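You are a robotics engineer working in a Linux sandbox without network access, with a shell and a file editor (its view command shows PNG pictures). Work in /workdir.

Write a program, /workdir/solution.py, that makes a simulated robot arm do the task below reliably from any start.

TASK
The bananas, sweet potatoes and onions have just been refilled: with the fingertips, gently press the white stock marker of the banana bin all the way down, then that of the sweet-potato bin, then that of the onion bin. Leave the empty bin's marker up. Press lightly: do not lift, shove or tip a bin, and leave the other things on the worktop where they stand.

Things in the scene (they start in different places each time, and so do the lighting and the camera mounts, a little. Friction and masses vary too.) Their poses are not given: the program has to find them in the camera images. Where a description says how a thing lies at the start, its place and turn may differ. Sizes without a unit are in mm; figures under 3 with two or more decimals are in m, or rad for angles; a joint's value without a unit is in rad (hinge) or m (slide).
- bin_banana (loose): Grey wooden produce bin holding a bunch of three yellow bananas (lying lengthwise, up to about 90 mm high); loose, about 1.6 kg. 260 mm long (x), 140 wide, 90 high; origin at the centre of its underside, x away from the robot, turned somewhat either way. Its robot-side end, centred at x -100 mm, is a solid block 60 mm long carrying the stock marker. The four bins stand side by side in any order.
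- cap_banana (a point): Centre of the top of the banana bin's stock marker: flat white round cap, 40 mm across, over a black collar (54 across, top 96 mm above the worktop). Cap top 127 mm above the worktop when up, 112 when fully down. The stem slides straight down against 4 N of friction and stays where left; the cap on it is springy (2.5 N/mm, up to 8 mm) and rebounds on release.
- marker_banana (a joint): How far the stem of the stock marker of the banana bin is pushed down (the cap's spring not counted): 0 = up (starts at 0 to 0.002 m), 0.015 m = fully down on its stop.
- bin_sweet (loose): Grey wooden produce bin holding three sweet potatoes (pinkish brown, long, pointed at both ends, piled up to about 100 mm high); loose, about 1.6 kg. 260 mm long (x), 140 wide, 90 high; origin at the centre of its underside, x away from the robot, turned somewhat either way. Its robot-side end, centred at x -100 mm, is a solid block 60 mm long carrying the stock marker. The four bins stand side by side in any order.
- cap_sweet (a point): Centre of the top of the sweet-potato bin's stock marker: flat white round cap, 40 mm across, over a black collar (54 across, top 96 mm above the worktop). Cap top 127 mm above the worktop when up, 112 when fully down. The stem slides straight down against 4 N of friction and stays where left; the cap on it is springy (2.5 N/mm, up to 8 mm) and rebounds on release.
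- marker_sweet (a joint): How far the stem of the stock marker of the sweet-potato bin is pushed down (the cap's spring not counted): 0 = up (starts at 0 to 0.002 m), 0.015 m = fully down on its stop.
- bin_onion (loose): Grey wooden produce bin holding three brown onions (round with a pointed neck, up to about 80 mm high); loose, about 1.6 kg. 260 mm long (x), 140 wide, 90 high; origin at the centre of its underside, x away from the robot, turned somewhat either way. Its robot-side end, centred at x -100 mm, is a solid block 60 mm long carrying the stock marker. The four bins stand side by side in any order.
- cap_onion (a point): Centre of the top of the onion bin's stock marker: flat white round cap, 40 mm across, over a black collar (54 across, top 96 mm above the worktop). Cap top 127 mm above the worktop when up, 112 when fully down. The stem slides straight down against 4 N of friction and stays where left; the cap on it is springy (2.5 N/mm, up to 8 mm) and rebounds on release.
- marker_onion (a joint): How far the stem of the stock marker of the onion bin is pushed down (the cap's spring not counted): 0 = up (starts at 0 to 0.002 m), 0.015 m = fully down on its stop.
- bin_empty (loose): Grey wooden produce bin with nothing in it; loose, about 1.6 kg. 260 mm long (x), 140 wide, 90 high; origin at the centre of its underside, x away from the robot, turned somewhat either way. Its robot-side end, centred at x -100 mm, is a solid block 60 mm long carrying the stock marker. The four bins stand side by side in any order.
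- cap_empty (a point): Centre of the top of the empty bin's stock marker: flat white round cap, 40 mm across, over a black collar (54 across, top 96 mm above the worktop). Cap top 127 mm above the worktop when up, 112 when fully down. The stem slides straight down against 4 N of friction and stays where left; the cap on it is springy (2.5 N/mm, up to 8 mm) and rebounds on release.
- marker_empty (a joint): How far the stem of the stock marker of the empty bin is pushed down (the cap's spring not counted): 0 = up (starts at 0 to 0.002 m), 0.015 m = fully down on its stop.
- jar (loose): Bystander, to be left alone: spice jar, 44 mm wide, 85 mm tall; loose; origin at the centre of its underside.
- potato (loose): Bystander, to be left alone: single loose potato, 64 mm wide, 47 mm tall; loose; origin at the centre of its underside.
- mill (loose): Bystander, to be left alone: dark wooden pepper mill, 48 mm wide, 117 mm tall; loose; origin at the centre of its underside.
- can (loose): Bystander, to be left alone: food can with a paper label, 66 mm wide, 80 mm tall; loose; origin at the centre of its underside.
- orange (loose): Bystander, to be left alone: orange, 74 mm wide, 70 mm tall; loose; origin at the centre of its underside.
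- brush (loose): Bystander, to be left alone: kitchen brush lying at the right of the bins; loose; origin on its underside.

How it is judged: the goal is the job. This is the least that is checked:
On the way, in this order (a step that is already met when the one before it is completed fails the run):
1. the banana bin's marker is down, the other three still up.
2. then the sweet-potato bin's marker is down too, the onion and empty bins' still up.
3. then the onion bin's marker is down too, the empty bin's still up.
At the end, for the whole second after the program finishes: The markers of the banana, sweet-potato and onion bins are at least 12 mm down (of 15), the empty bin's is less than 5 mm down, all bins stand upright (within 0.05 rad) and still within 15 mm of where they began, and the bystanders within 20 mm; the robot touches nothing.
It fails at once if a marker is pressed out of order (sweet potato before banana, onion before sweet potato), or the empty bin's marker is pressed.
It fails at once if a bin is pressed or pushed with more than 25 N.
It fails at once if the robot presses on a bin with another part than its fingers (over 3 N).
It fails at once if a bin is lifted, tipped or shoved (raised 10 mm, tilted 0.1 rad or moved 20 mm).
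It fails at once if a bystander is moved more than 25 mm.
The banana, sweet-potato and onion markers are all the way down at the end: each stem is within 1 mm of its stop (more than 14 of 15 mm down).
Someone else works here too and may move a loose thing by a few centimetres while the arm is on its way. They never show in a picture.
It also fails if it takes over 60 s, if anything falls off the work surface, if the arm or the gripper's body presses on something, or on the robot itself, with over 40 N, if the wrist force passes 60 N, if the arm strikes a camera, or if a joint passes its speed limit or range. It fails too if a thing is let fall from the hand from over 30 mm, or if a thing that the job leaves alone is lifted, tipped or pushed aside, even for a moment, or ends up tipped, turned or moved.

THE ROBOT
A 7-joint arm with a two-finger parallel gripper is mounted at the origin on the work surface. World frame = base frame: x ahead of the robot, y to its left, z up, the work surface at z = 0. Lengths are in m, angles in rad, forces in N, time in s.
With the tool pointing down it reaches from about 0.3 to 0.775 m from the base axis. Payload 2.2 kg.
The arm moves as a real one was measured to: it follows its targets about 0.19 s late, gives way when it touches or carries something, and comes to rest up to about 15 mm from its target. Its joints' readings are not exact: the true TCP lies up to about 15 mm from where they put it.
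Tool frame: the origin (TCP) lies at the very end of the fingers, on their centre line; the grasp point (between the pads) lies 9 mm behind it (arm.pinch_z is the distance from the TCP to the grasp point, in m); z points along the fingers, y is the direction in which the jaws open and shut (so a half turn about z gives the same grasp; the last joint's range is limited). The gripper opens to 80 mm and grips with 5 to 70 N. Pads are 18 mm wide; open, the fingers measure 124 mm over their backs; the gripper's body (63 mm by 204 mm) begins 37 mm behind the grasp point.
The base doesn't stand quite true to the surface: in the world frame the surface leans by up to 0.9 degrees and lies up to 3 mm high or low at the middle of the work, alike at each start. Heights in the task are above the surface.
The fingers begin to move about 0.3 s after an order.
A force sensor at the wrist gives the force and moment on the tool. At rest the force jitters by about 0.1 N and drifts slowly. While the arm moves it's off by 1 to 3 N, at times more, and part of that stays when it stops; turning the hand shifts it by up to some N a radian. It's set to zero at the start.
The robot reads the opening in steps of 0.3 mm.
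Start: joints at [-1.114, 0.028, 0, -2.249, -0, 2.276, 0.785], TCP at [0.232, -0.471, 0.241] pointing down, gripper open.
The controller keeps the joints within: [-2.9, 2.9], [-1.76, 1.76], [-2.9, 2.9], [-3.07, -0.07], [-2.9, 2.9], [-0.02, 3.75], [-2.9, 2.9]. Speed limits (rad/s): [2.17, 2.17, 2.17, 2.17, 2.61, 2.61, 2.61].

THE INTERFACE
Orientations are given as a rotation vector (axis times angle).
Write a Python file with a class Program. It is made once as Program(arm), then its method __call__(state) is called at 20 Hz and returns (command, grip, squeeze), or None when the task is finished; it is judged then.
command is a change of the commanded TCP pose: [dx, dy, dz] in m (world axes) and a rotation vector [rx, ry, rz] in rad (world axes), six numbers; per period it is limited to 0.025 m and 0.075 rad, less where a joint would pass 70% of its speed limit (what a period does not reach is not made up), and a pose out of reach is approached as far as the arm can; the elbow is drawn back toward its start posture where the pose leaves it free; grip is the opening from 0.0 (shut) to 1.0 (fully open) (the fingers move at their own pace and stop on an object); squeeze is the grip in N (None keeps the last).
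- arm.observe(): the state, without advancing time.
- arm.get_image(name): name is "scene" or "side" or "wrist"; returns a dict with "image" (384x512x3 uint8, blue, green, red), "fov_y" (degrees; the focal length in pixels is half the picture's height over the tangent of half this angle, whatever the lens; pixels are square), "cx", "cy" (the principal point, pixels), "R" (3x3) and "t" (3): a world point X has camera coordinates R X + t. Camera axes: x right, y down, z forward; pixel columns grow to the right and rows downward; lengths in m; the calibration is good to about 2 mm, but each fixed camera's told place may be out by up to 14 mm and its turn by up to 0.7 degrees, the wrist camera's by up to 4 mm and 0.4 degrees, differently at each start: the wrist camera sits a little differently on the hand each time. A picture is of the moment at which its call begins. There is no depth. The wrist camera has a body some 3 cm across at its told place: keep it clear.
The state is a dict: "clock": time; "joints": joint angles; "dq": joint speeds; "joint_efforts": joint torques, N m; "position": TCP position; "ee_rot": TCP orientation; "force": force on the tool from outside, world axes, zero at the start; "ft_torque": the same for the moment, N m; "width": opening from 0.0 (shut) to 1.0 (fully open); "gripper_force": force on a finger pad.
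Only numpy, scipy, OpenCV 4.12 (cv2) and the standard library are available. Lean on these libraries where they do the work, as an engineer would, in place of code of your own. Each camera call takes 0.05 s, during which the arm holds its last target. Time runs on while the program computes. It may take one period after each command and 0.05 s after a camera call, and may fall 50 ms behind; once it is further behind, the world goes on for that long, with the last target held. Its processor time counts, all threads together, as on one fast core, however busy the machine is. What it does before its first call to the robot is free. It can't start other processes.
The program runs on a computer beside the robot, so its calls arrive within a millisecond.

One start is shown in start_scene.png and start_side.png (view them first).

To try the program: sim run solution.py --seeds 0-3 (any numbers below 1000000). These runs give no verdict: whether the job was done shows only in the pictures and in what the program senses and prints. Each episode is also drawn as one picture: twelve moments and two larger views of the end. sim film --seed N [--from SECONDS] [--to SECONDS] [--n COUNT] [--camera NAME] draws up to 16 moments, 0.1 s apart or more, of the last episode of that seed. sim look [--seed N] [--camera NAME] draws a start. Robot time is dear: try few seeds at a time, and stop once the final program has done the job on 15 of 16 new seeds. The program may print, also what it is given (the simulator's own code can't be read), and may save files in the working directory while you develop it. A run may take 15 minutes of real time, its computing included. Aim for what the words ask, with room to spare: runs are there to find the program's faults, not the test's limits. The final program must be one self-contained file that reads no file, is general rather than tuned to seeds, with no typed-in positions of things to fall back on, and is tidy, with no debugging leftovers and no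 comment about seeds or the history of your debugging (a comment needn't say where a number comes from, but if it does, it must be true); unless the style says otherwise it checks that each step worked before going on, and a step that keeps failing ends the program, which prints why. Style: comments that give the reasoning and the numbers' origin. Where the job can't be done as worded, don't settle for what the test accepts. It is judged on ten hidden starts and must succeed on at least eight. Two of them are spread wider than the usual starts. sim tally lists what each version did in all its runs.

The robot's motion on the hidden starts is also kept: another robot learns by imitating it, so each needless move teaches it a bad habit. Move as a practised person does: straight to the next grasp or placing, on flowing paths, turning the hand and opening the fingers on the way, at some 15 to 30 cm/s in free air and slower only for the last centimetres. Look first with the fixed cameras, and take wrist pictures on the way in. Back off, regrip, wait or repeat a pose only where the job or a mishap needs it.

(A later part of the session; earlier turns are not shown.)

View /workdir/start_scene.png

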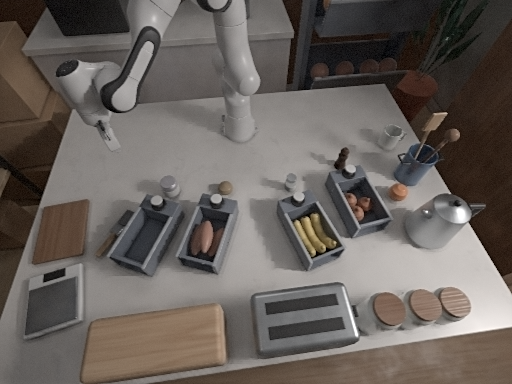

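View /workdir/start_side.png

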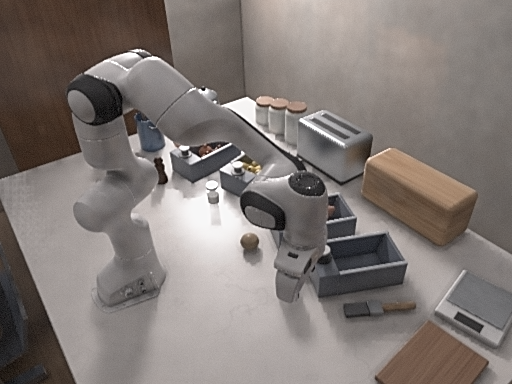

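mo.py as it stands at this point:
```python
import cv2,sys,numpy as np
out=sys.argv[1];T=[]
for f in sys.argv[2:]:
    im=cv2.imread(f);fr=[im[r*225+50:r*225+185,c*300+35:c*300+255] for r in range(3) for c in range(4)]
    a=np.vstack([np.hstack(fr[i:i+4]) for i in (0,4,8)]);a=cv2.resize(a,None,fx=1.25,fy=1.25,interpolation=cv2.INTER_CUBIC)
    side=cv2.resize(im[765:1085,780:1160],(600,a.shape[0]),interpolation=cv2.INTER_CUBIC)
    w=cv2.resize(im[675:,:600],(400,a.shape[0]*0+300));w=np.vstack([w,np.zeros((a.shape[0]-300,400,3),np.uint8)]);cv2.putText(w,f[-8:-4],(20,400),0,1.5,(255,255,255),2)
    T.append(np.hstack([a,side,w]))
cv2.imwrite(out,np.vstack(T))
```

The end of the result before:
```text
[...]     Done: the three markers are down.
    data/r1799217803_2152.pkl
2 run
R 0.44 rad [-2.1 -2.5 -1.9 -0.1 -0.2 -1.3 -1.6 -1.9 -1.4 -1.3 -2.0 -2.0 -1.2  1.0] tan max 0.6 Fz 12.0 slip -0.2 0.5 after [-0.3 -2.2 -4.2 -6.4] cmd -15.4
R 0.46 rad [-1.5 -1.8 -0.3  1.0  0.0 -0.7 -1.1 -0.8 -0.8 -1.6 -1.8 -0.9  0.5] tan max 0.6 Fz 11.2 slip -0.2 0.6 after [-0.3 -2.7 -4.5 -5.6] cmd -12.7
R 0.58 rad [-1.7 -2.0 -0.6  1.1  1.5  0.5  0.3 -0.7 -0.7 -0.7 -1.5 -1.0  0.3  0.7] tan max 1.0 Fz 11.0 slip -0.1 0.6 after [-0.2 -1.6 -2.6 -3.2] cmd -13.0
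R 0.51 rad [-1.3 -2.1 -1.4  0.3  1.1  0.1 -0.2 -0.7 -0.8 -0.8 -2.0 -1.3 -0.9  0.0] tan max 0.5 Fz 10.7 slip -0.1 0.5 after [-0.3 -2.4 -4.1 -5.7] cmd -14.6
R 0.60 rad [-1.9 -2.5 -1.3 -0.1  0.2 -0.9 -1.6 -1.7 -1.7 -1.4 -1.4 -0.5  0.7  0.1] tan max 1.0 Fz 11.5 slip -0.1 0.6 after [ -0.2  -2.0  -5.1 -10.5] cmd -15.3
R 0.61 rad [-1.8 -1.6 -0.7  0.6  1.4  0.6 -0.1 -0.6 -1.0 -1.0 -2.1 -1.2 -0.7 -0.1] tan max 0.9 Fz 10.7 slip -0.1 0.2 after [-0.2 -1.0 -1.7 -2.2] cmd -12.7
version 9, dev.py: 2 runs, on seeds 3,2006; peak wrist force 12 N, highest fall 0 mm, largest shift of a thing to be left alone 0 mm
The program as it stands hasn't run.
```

```bash
cd /workdir; sim run solution.py --seeds 3000-3007 | grep -v -e drawn -e printed; python3 mo.py pics/a.png pics/film_*_300[0-3].png; python3 mo.py pics/b.png pics/film_*_300[4-7].png; sim tally | tail -1
```

View /workdir/pics/a.png

View /workdir/pics/b.png

```text
seed 3000: ran (14.95 s)
  peaks (forces smoothed over 0.04 s; joint_speed as a share of its limit): {'wrist_N': 11.44, 'joint_speed': 0.26}
    banana: pressed 13.8 mm, on its stop at 8.7 N
    sweet potato: pressed 15.0 mm, on its stop at 9.5 N
    onion: pressed 14.5 mm, on its stop at 8.6 N
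    Done: the three markers are down.
seed 3001: ran (11.95 s)
  peaks (forces smoothed over 0.04 s; joint_speed as a share of its limit): {'wrist_N': 11.33, 'joint_speed': 0.25}
    banana: pressed 14.8 mm, on its stop at 9.8 N
    sweet potato: pressed 13.6 mm, on its stop at 9.9 N
    onion: pressed 13.5 mm, on its stop at 9.6 N
    Done: the three markers are down.
seed 3002: ran (12.95 s)
  peaks (forces smoothed over 0.04 s; joint_speed as a share of its limit): {'wrist_N': 11.35, 'joint_speed': 0.27}
    banana: pressed 13.1 mm, on its stop at 10.1 N
    sweet potato: pressed 15.4 mm, on its stop at 9.8 N
    onion: pressed 14.1 mm, on its stop at 9.6 N
    Done: the three markers are down.
seed 3003: ran (11.1 s)
  peaks (forces smoothed over 0.04 s; joint_speed as a share of its limit): {'wrist_N': 11.46, 'joint_speed': 0.23}
    banana: pressed 14.6 mm, on its stop at 10.3 N
    sweet potato: pressed 13.7 mm, on its stop at 9.5 N
    onion: pressed 13.8 mm, on its stop at 10.3 N
    Done: the three markers are down.
seed 3004: ran (13.95 s)
  peaks (forces smoothed over 0.04 s; joint_speed as a share of its limit): {'wrist_N': 11.79, 'joint_speed': 0.27}
    banana: pressed 13.5 mm, on its stop at 10.3 N
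    sweet potato: pressed 14.0 mm, on its stop at 9.4 N
    onion: pressed 13.1 mm, on its stop at 9.2 N
    Done: the three markers are down.
seed 3005: ran (13.85 s)
  peaks (forces smoothed over 0.04 s; joint_speed as a share of its limit): {'wrist_N': 11.58, 'joint_speed': 0.24}
    banana: pressed 13.6 mm, on its stop at 10.6 N
    sweet potato: pressed 14.9 mm, on its stop at 10.3 N
    onion: pressed 15.6 mm, on its stop at 10.1 N
    Done: the three markers are down.
seed 3006: ran (12.05 s)
  peaks (forces smoothed over 0.04 s; joint_speed as a share of its limit): {'wrist_N': 10.77, 'joint_speed': 0.27}
    banana: pressed 13.8 mm, on its stop at 10.2 N
    sweet potato: pressed 15.3 mm, on its stop at 9.1 N
    onion: pressed 14.8 mm, on its stop at 8.9 N
    Done: the three markers are down.
seed 3007: ran (12.1 s)
  peaks (forces smoothed over 0.04 s; joint_speed as a share of its limit): {'wrist_N': 11.61, 'joint_speed': 0.29}
    banana: pressed 14.0 mm, on its stop at 9.4 N
    sweet potato: pressed 14.9 mm, on its stop at 10.6 N
    onion: pressed 13.2 mm, on its stop at 9.3 N
    Done: the three markers are down.
8 run
version 10, solution.py as it stands: 8 runs, on seeds 3000-3007; peak wrist force 12 N, highest fall 0 mm, largest shift of a thing to be left alone 0 mm
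```

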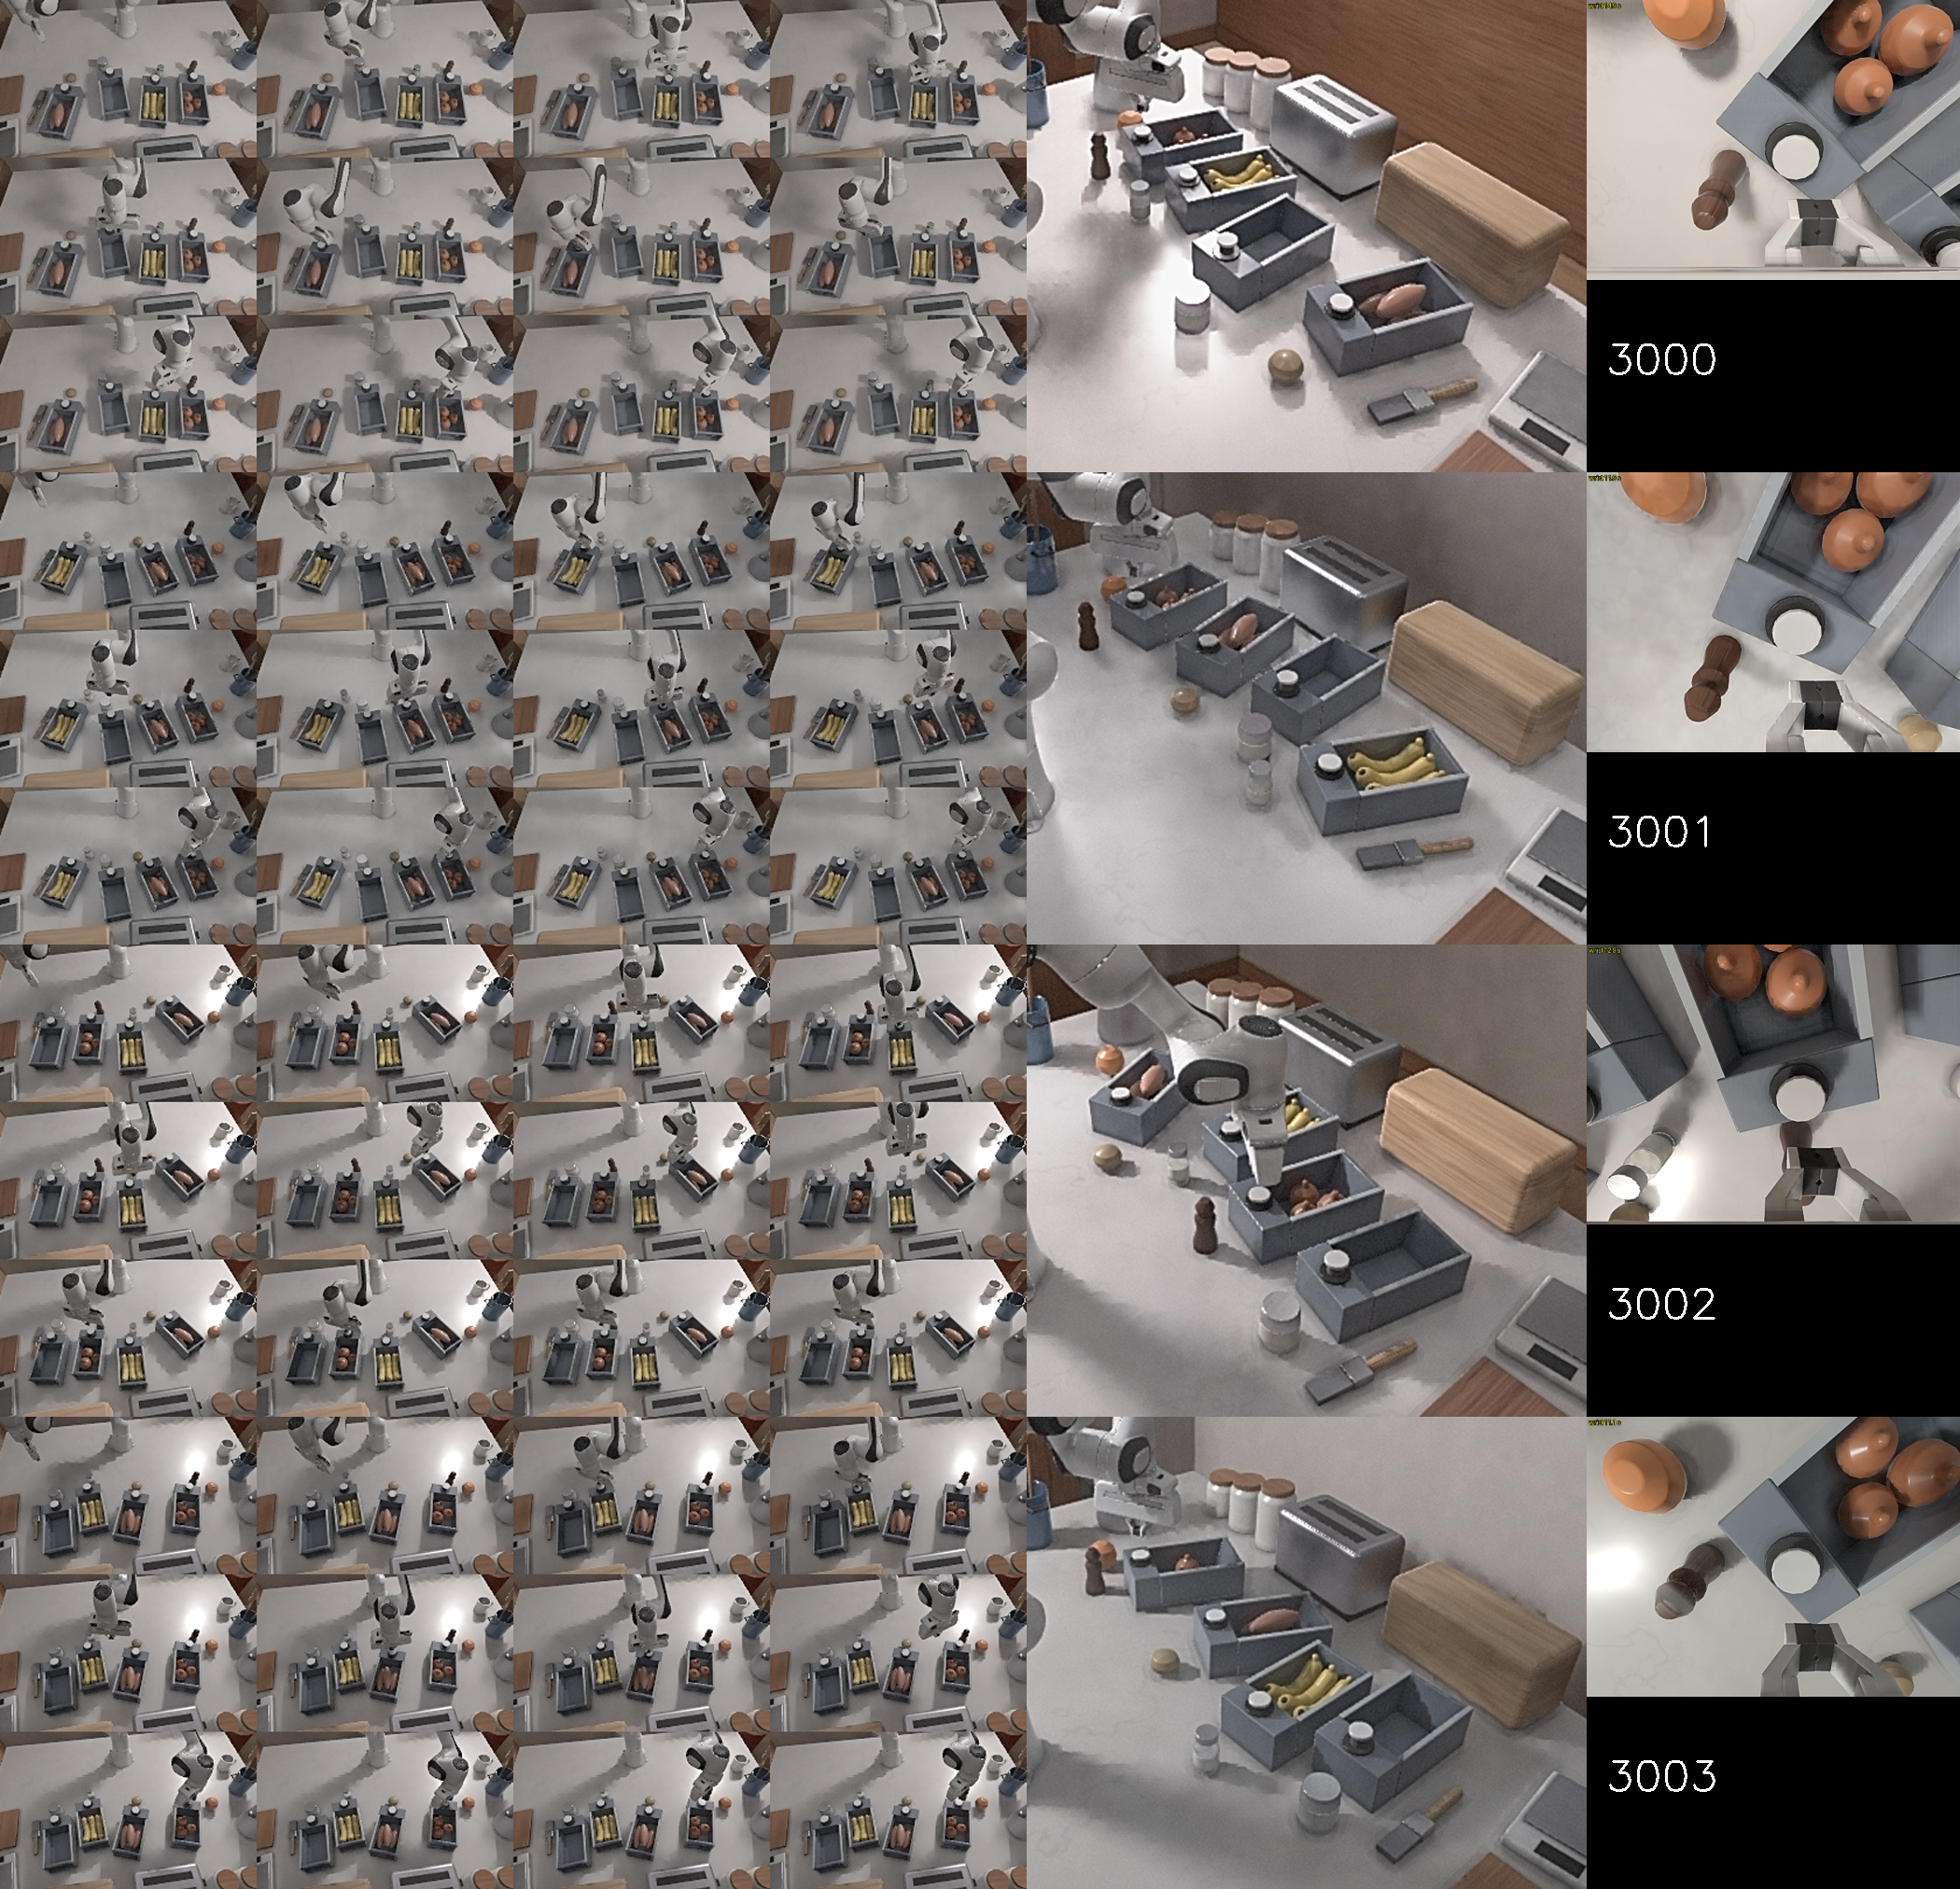

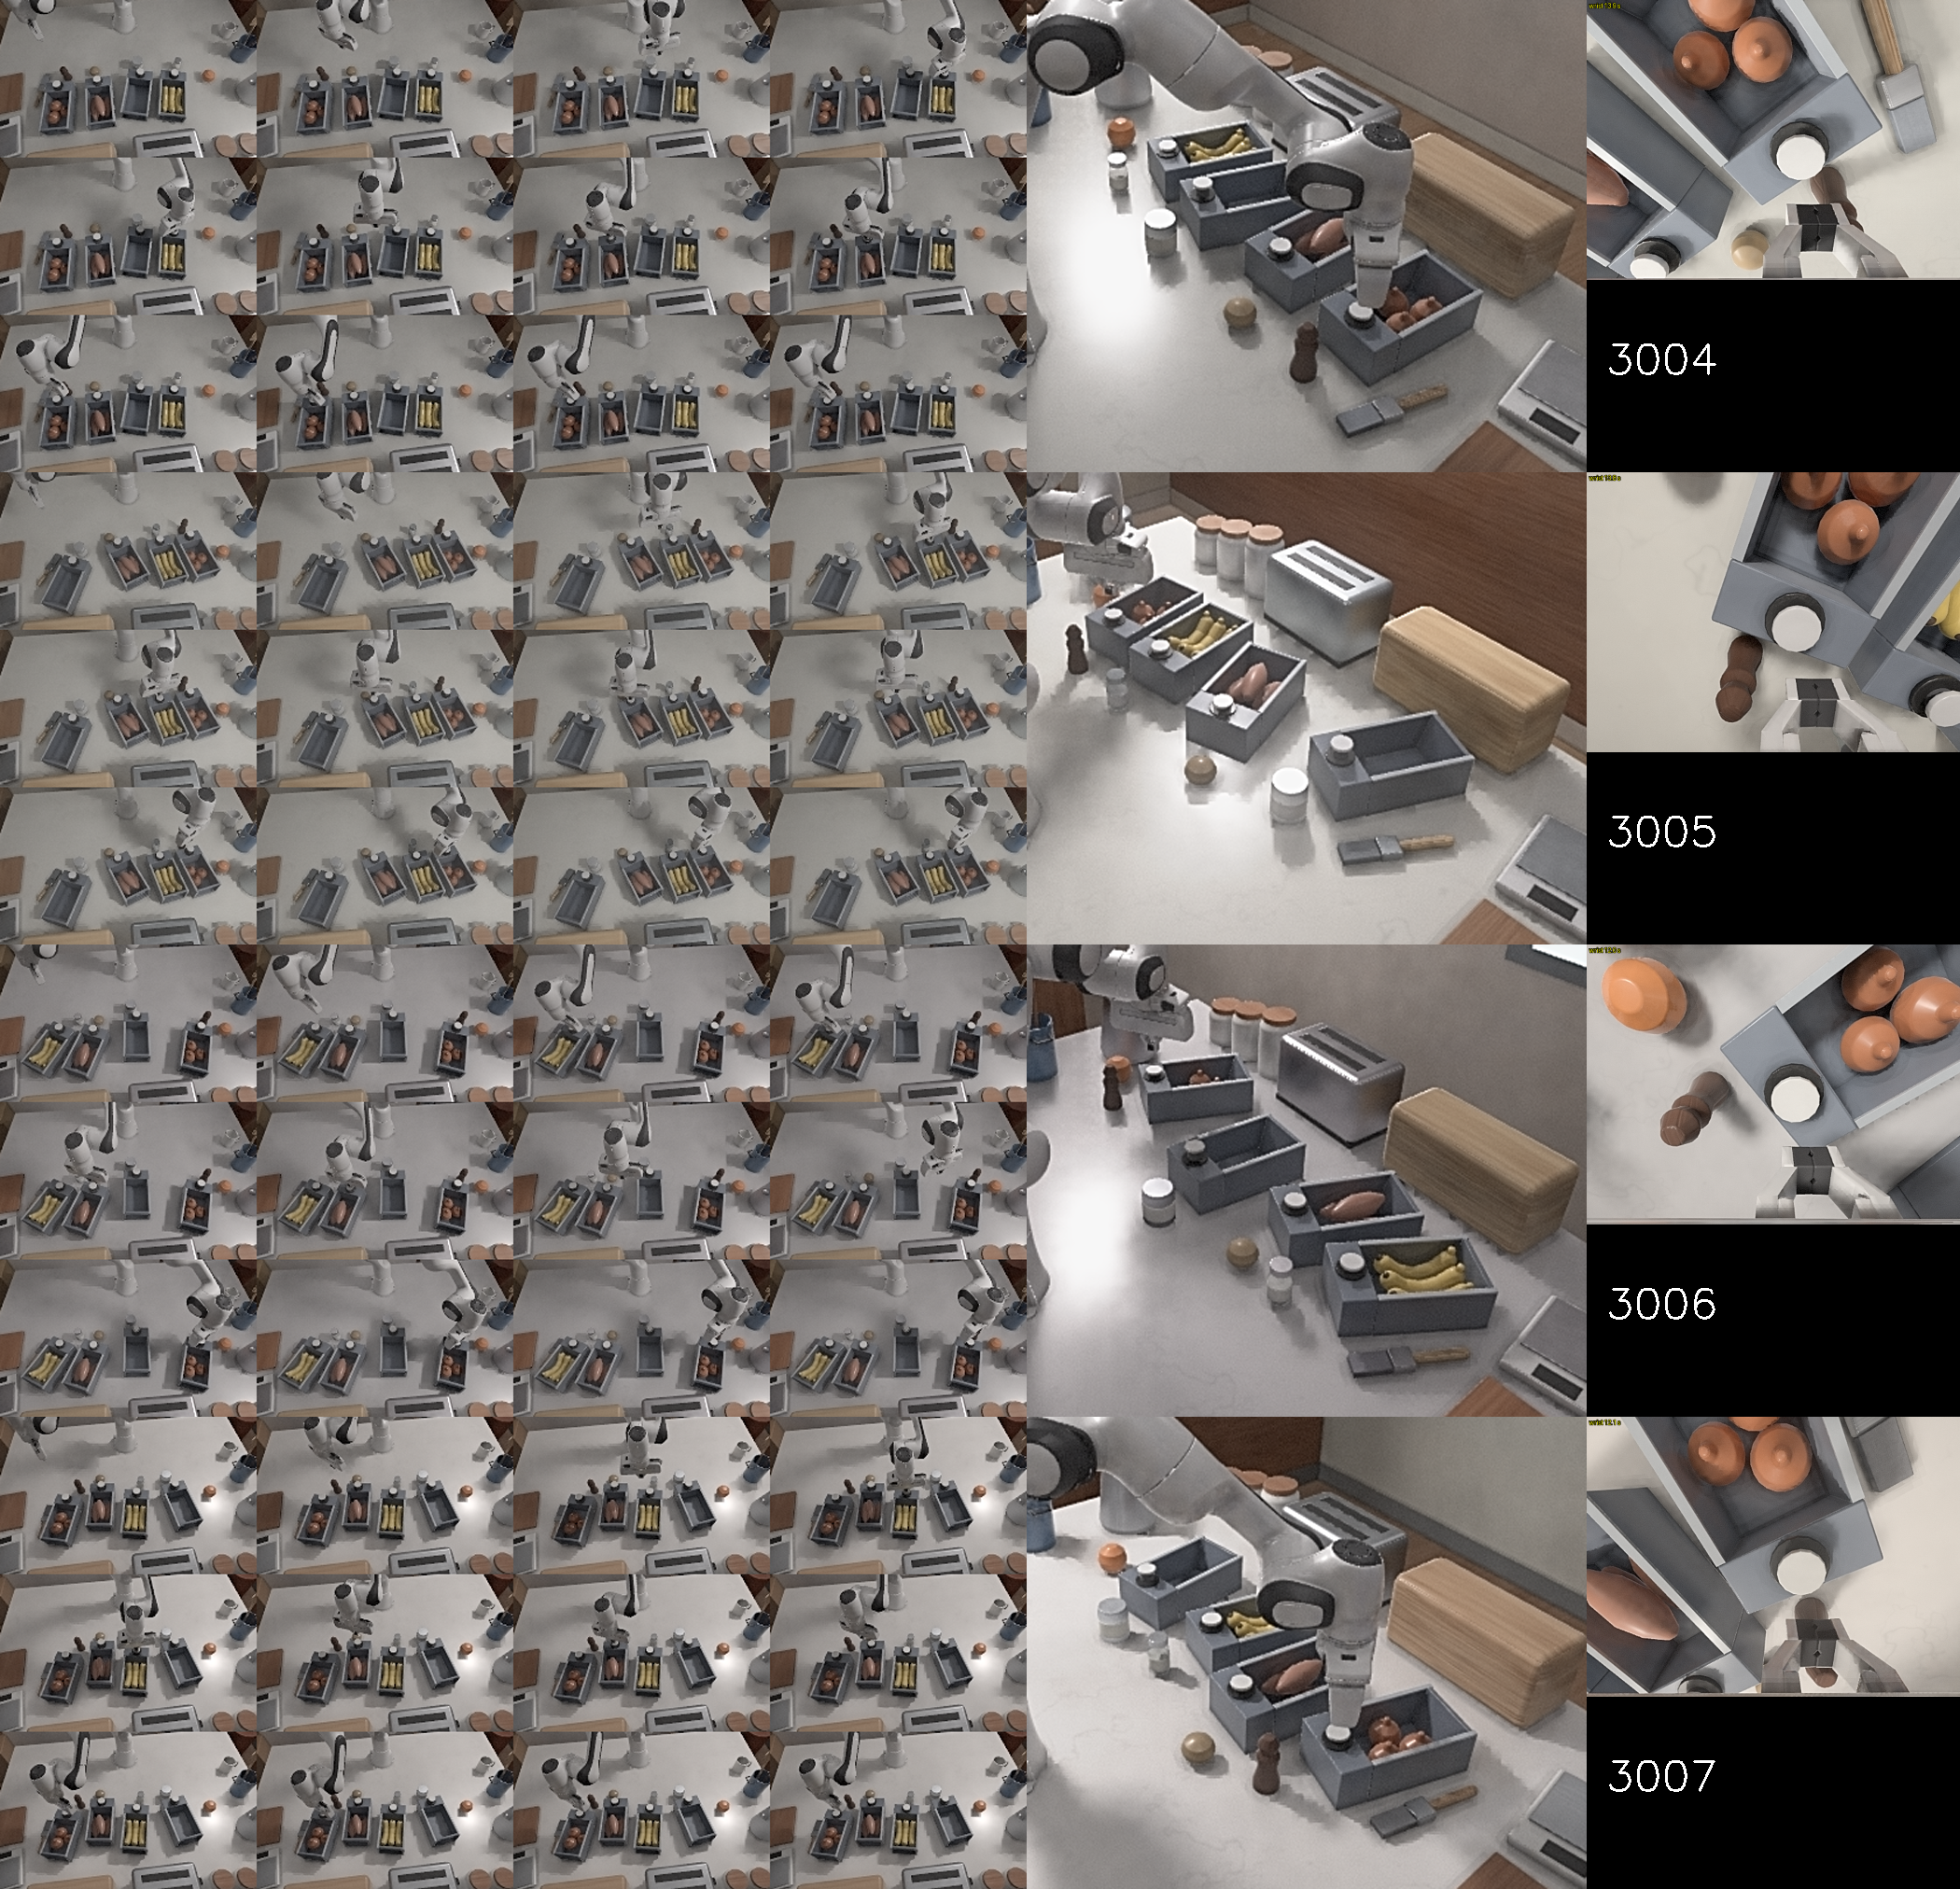

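```bash
cd /workdir; sim run solution.py --seeds 3008-3015 | grep -v -e drawn -e printed; python3 mo.py pics/a.png pics/film_*_300[89].png pics/film_*_301[01].png; python3 mo.py pics/b.png pics/film_*_301[2-5].png; sim tally | tail -1
```

View /workdir/pics/a.png

View /workdir/pics/b.png

```text
seed 3008: ran (13.95 s)
  peaks (forces smoothed over 0.04 s; joint_speed as a share of its limit): {'wrist_N': 11.24, 'joint_speed': 0.32}
    banana: pressed 14.1 mm, on its stop at 8.7 N
    sweet potato: pressed 15.0 mm, on its stop at 10.2 N
    onion: pressed 14.5 mm, on its stop at 8.9 N
    Done: the three markers are down.
seed 3009: ran (14.2 s)
  peaks (forces smoothed over 0.04 s; joint_speed as a share of its limit): {'wrist_N': 10.89, 'joint_speed': 0.34}
    banana: pressed 14.1 mm, on its stop at 8.8 N
    sweet potato: pressed 13.9 mm, on its stop at 9.3 N
    onion: pressed 13.3 mm, on its stop at 9.8 N
    Done: the three markers are down.
seed 3010: ran (12.95 s)
  peaks (forces smoothed over 0.04 s; joint_speed as a share of its limit): {'wrist_N': 11.63, 'joint_speed': 0.25}
    banana: pressed 14.1 mm, on its stop at 10.4 N
    sweet potato: pressed 14.8 mm, on its stop at 9.8 N
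    onion: pressed 13.3 mm, on its stop at 9.8 N
    Done: the three markers are down.
seed 3011: ran (13.35 s)
  peaks (forces smoothed over 0.04 s; joint_speed as a share of its limit): {'wrist_N': 11.34, 'joint_speed': 0.31}
    banana: pressed 14.4 mm, on its stop at 10.3 N
    sweet potato: pressed 13.8 mm, on its stop at 10.1 N
    onion: pressed 13.9 mm, on its stop at 9.2 N
    Done: the three markers are down.
seed 3012: ran (12.0 s)
  peaks (forces smoothed over 0.04 s; joint_speed as a share of its limit): {'wrist_N': 10.78, 'joint_speed': 0.23}
    banana: pressed 13.7 mm, on its stop at 9.3 N
    sweet potato: pressed 14.2 mm, on its stop at 8.5 N
    onion: pressed 14.5 mm, on its stop at 9.5 N
    Done: the three markers are down.
seed 3013: ran (13.05 s)
  peaks (forces smoothed over 0.04 s; joint_speed as a share of its limit): {'wrist_N': 11.18, 'joint_speed': 0.28}
    banana: pressed 13.9 mm, on its stop at 9.3 N
    sweet potato: pressed 14.2 mm, on its stop at 9.5 N
    onion: pressed 15.3 mm, on its stop at 9.0 N
    Done: the three markers are down.
seed 3014: ran (12.45 s)
  peaks (forces smoothed over 0.04 s; joint_speed as a share of its limit): {'wrist_N': 11.15, 'joint_speed': 0.22}
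    banana: pressed 15.4 mm, on its stop at 8.9 N
    sweet potato: pressed 14.0 mm, on its stop at 9.7 N
    onion: pressed 13.2 mm, on its stop at 9.8 N
    Done: the three markers are down.
seed 3015: ran (13.2 s)
  peaks (forces smoothed over 0.04 s; joint_speed as a share of its limit): {'wrist_N': 11.38, 'joint_speed': 0.28}
    banana: pressed 14.0 mm, on its stop at 9.8 N
    sweet potato: pressed 14.8 mm, on its stop at 9.3 N
    onion: pressed 13.9 mm, on its stop at 10.2 N
    Done: the three markers are down.
8 run
version 10, solution.py as it stands: 16 runs, on seeds 3000-3015; peak wrist force 12 N, highest fall 0 mm, largest shift of a thing to be left alone 0 mm
```

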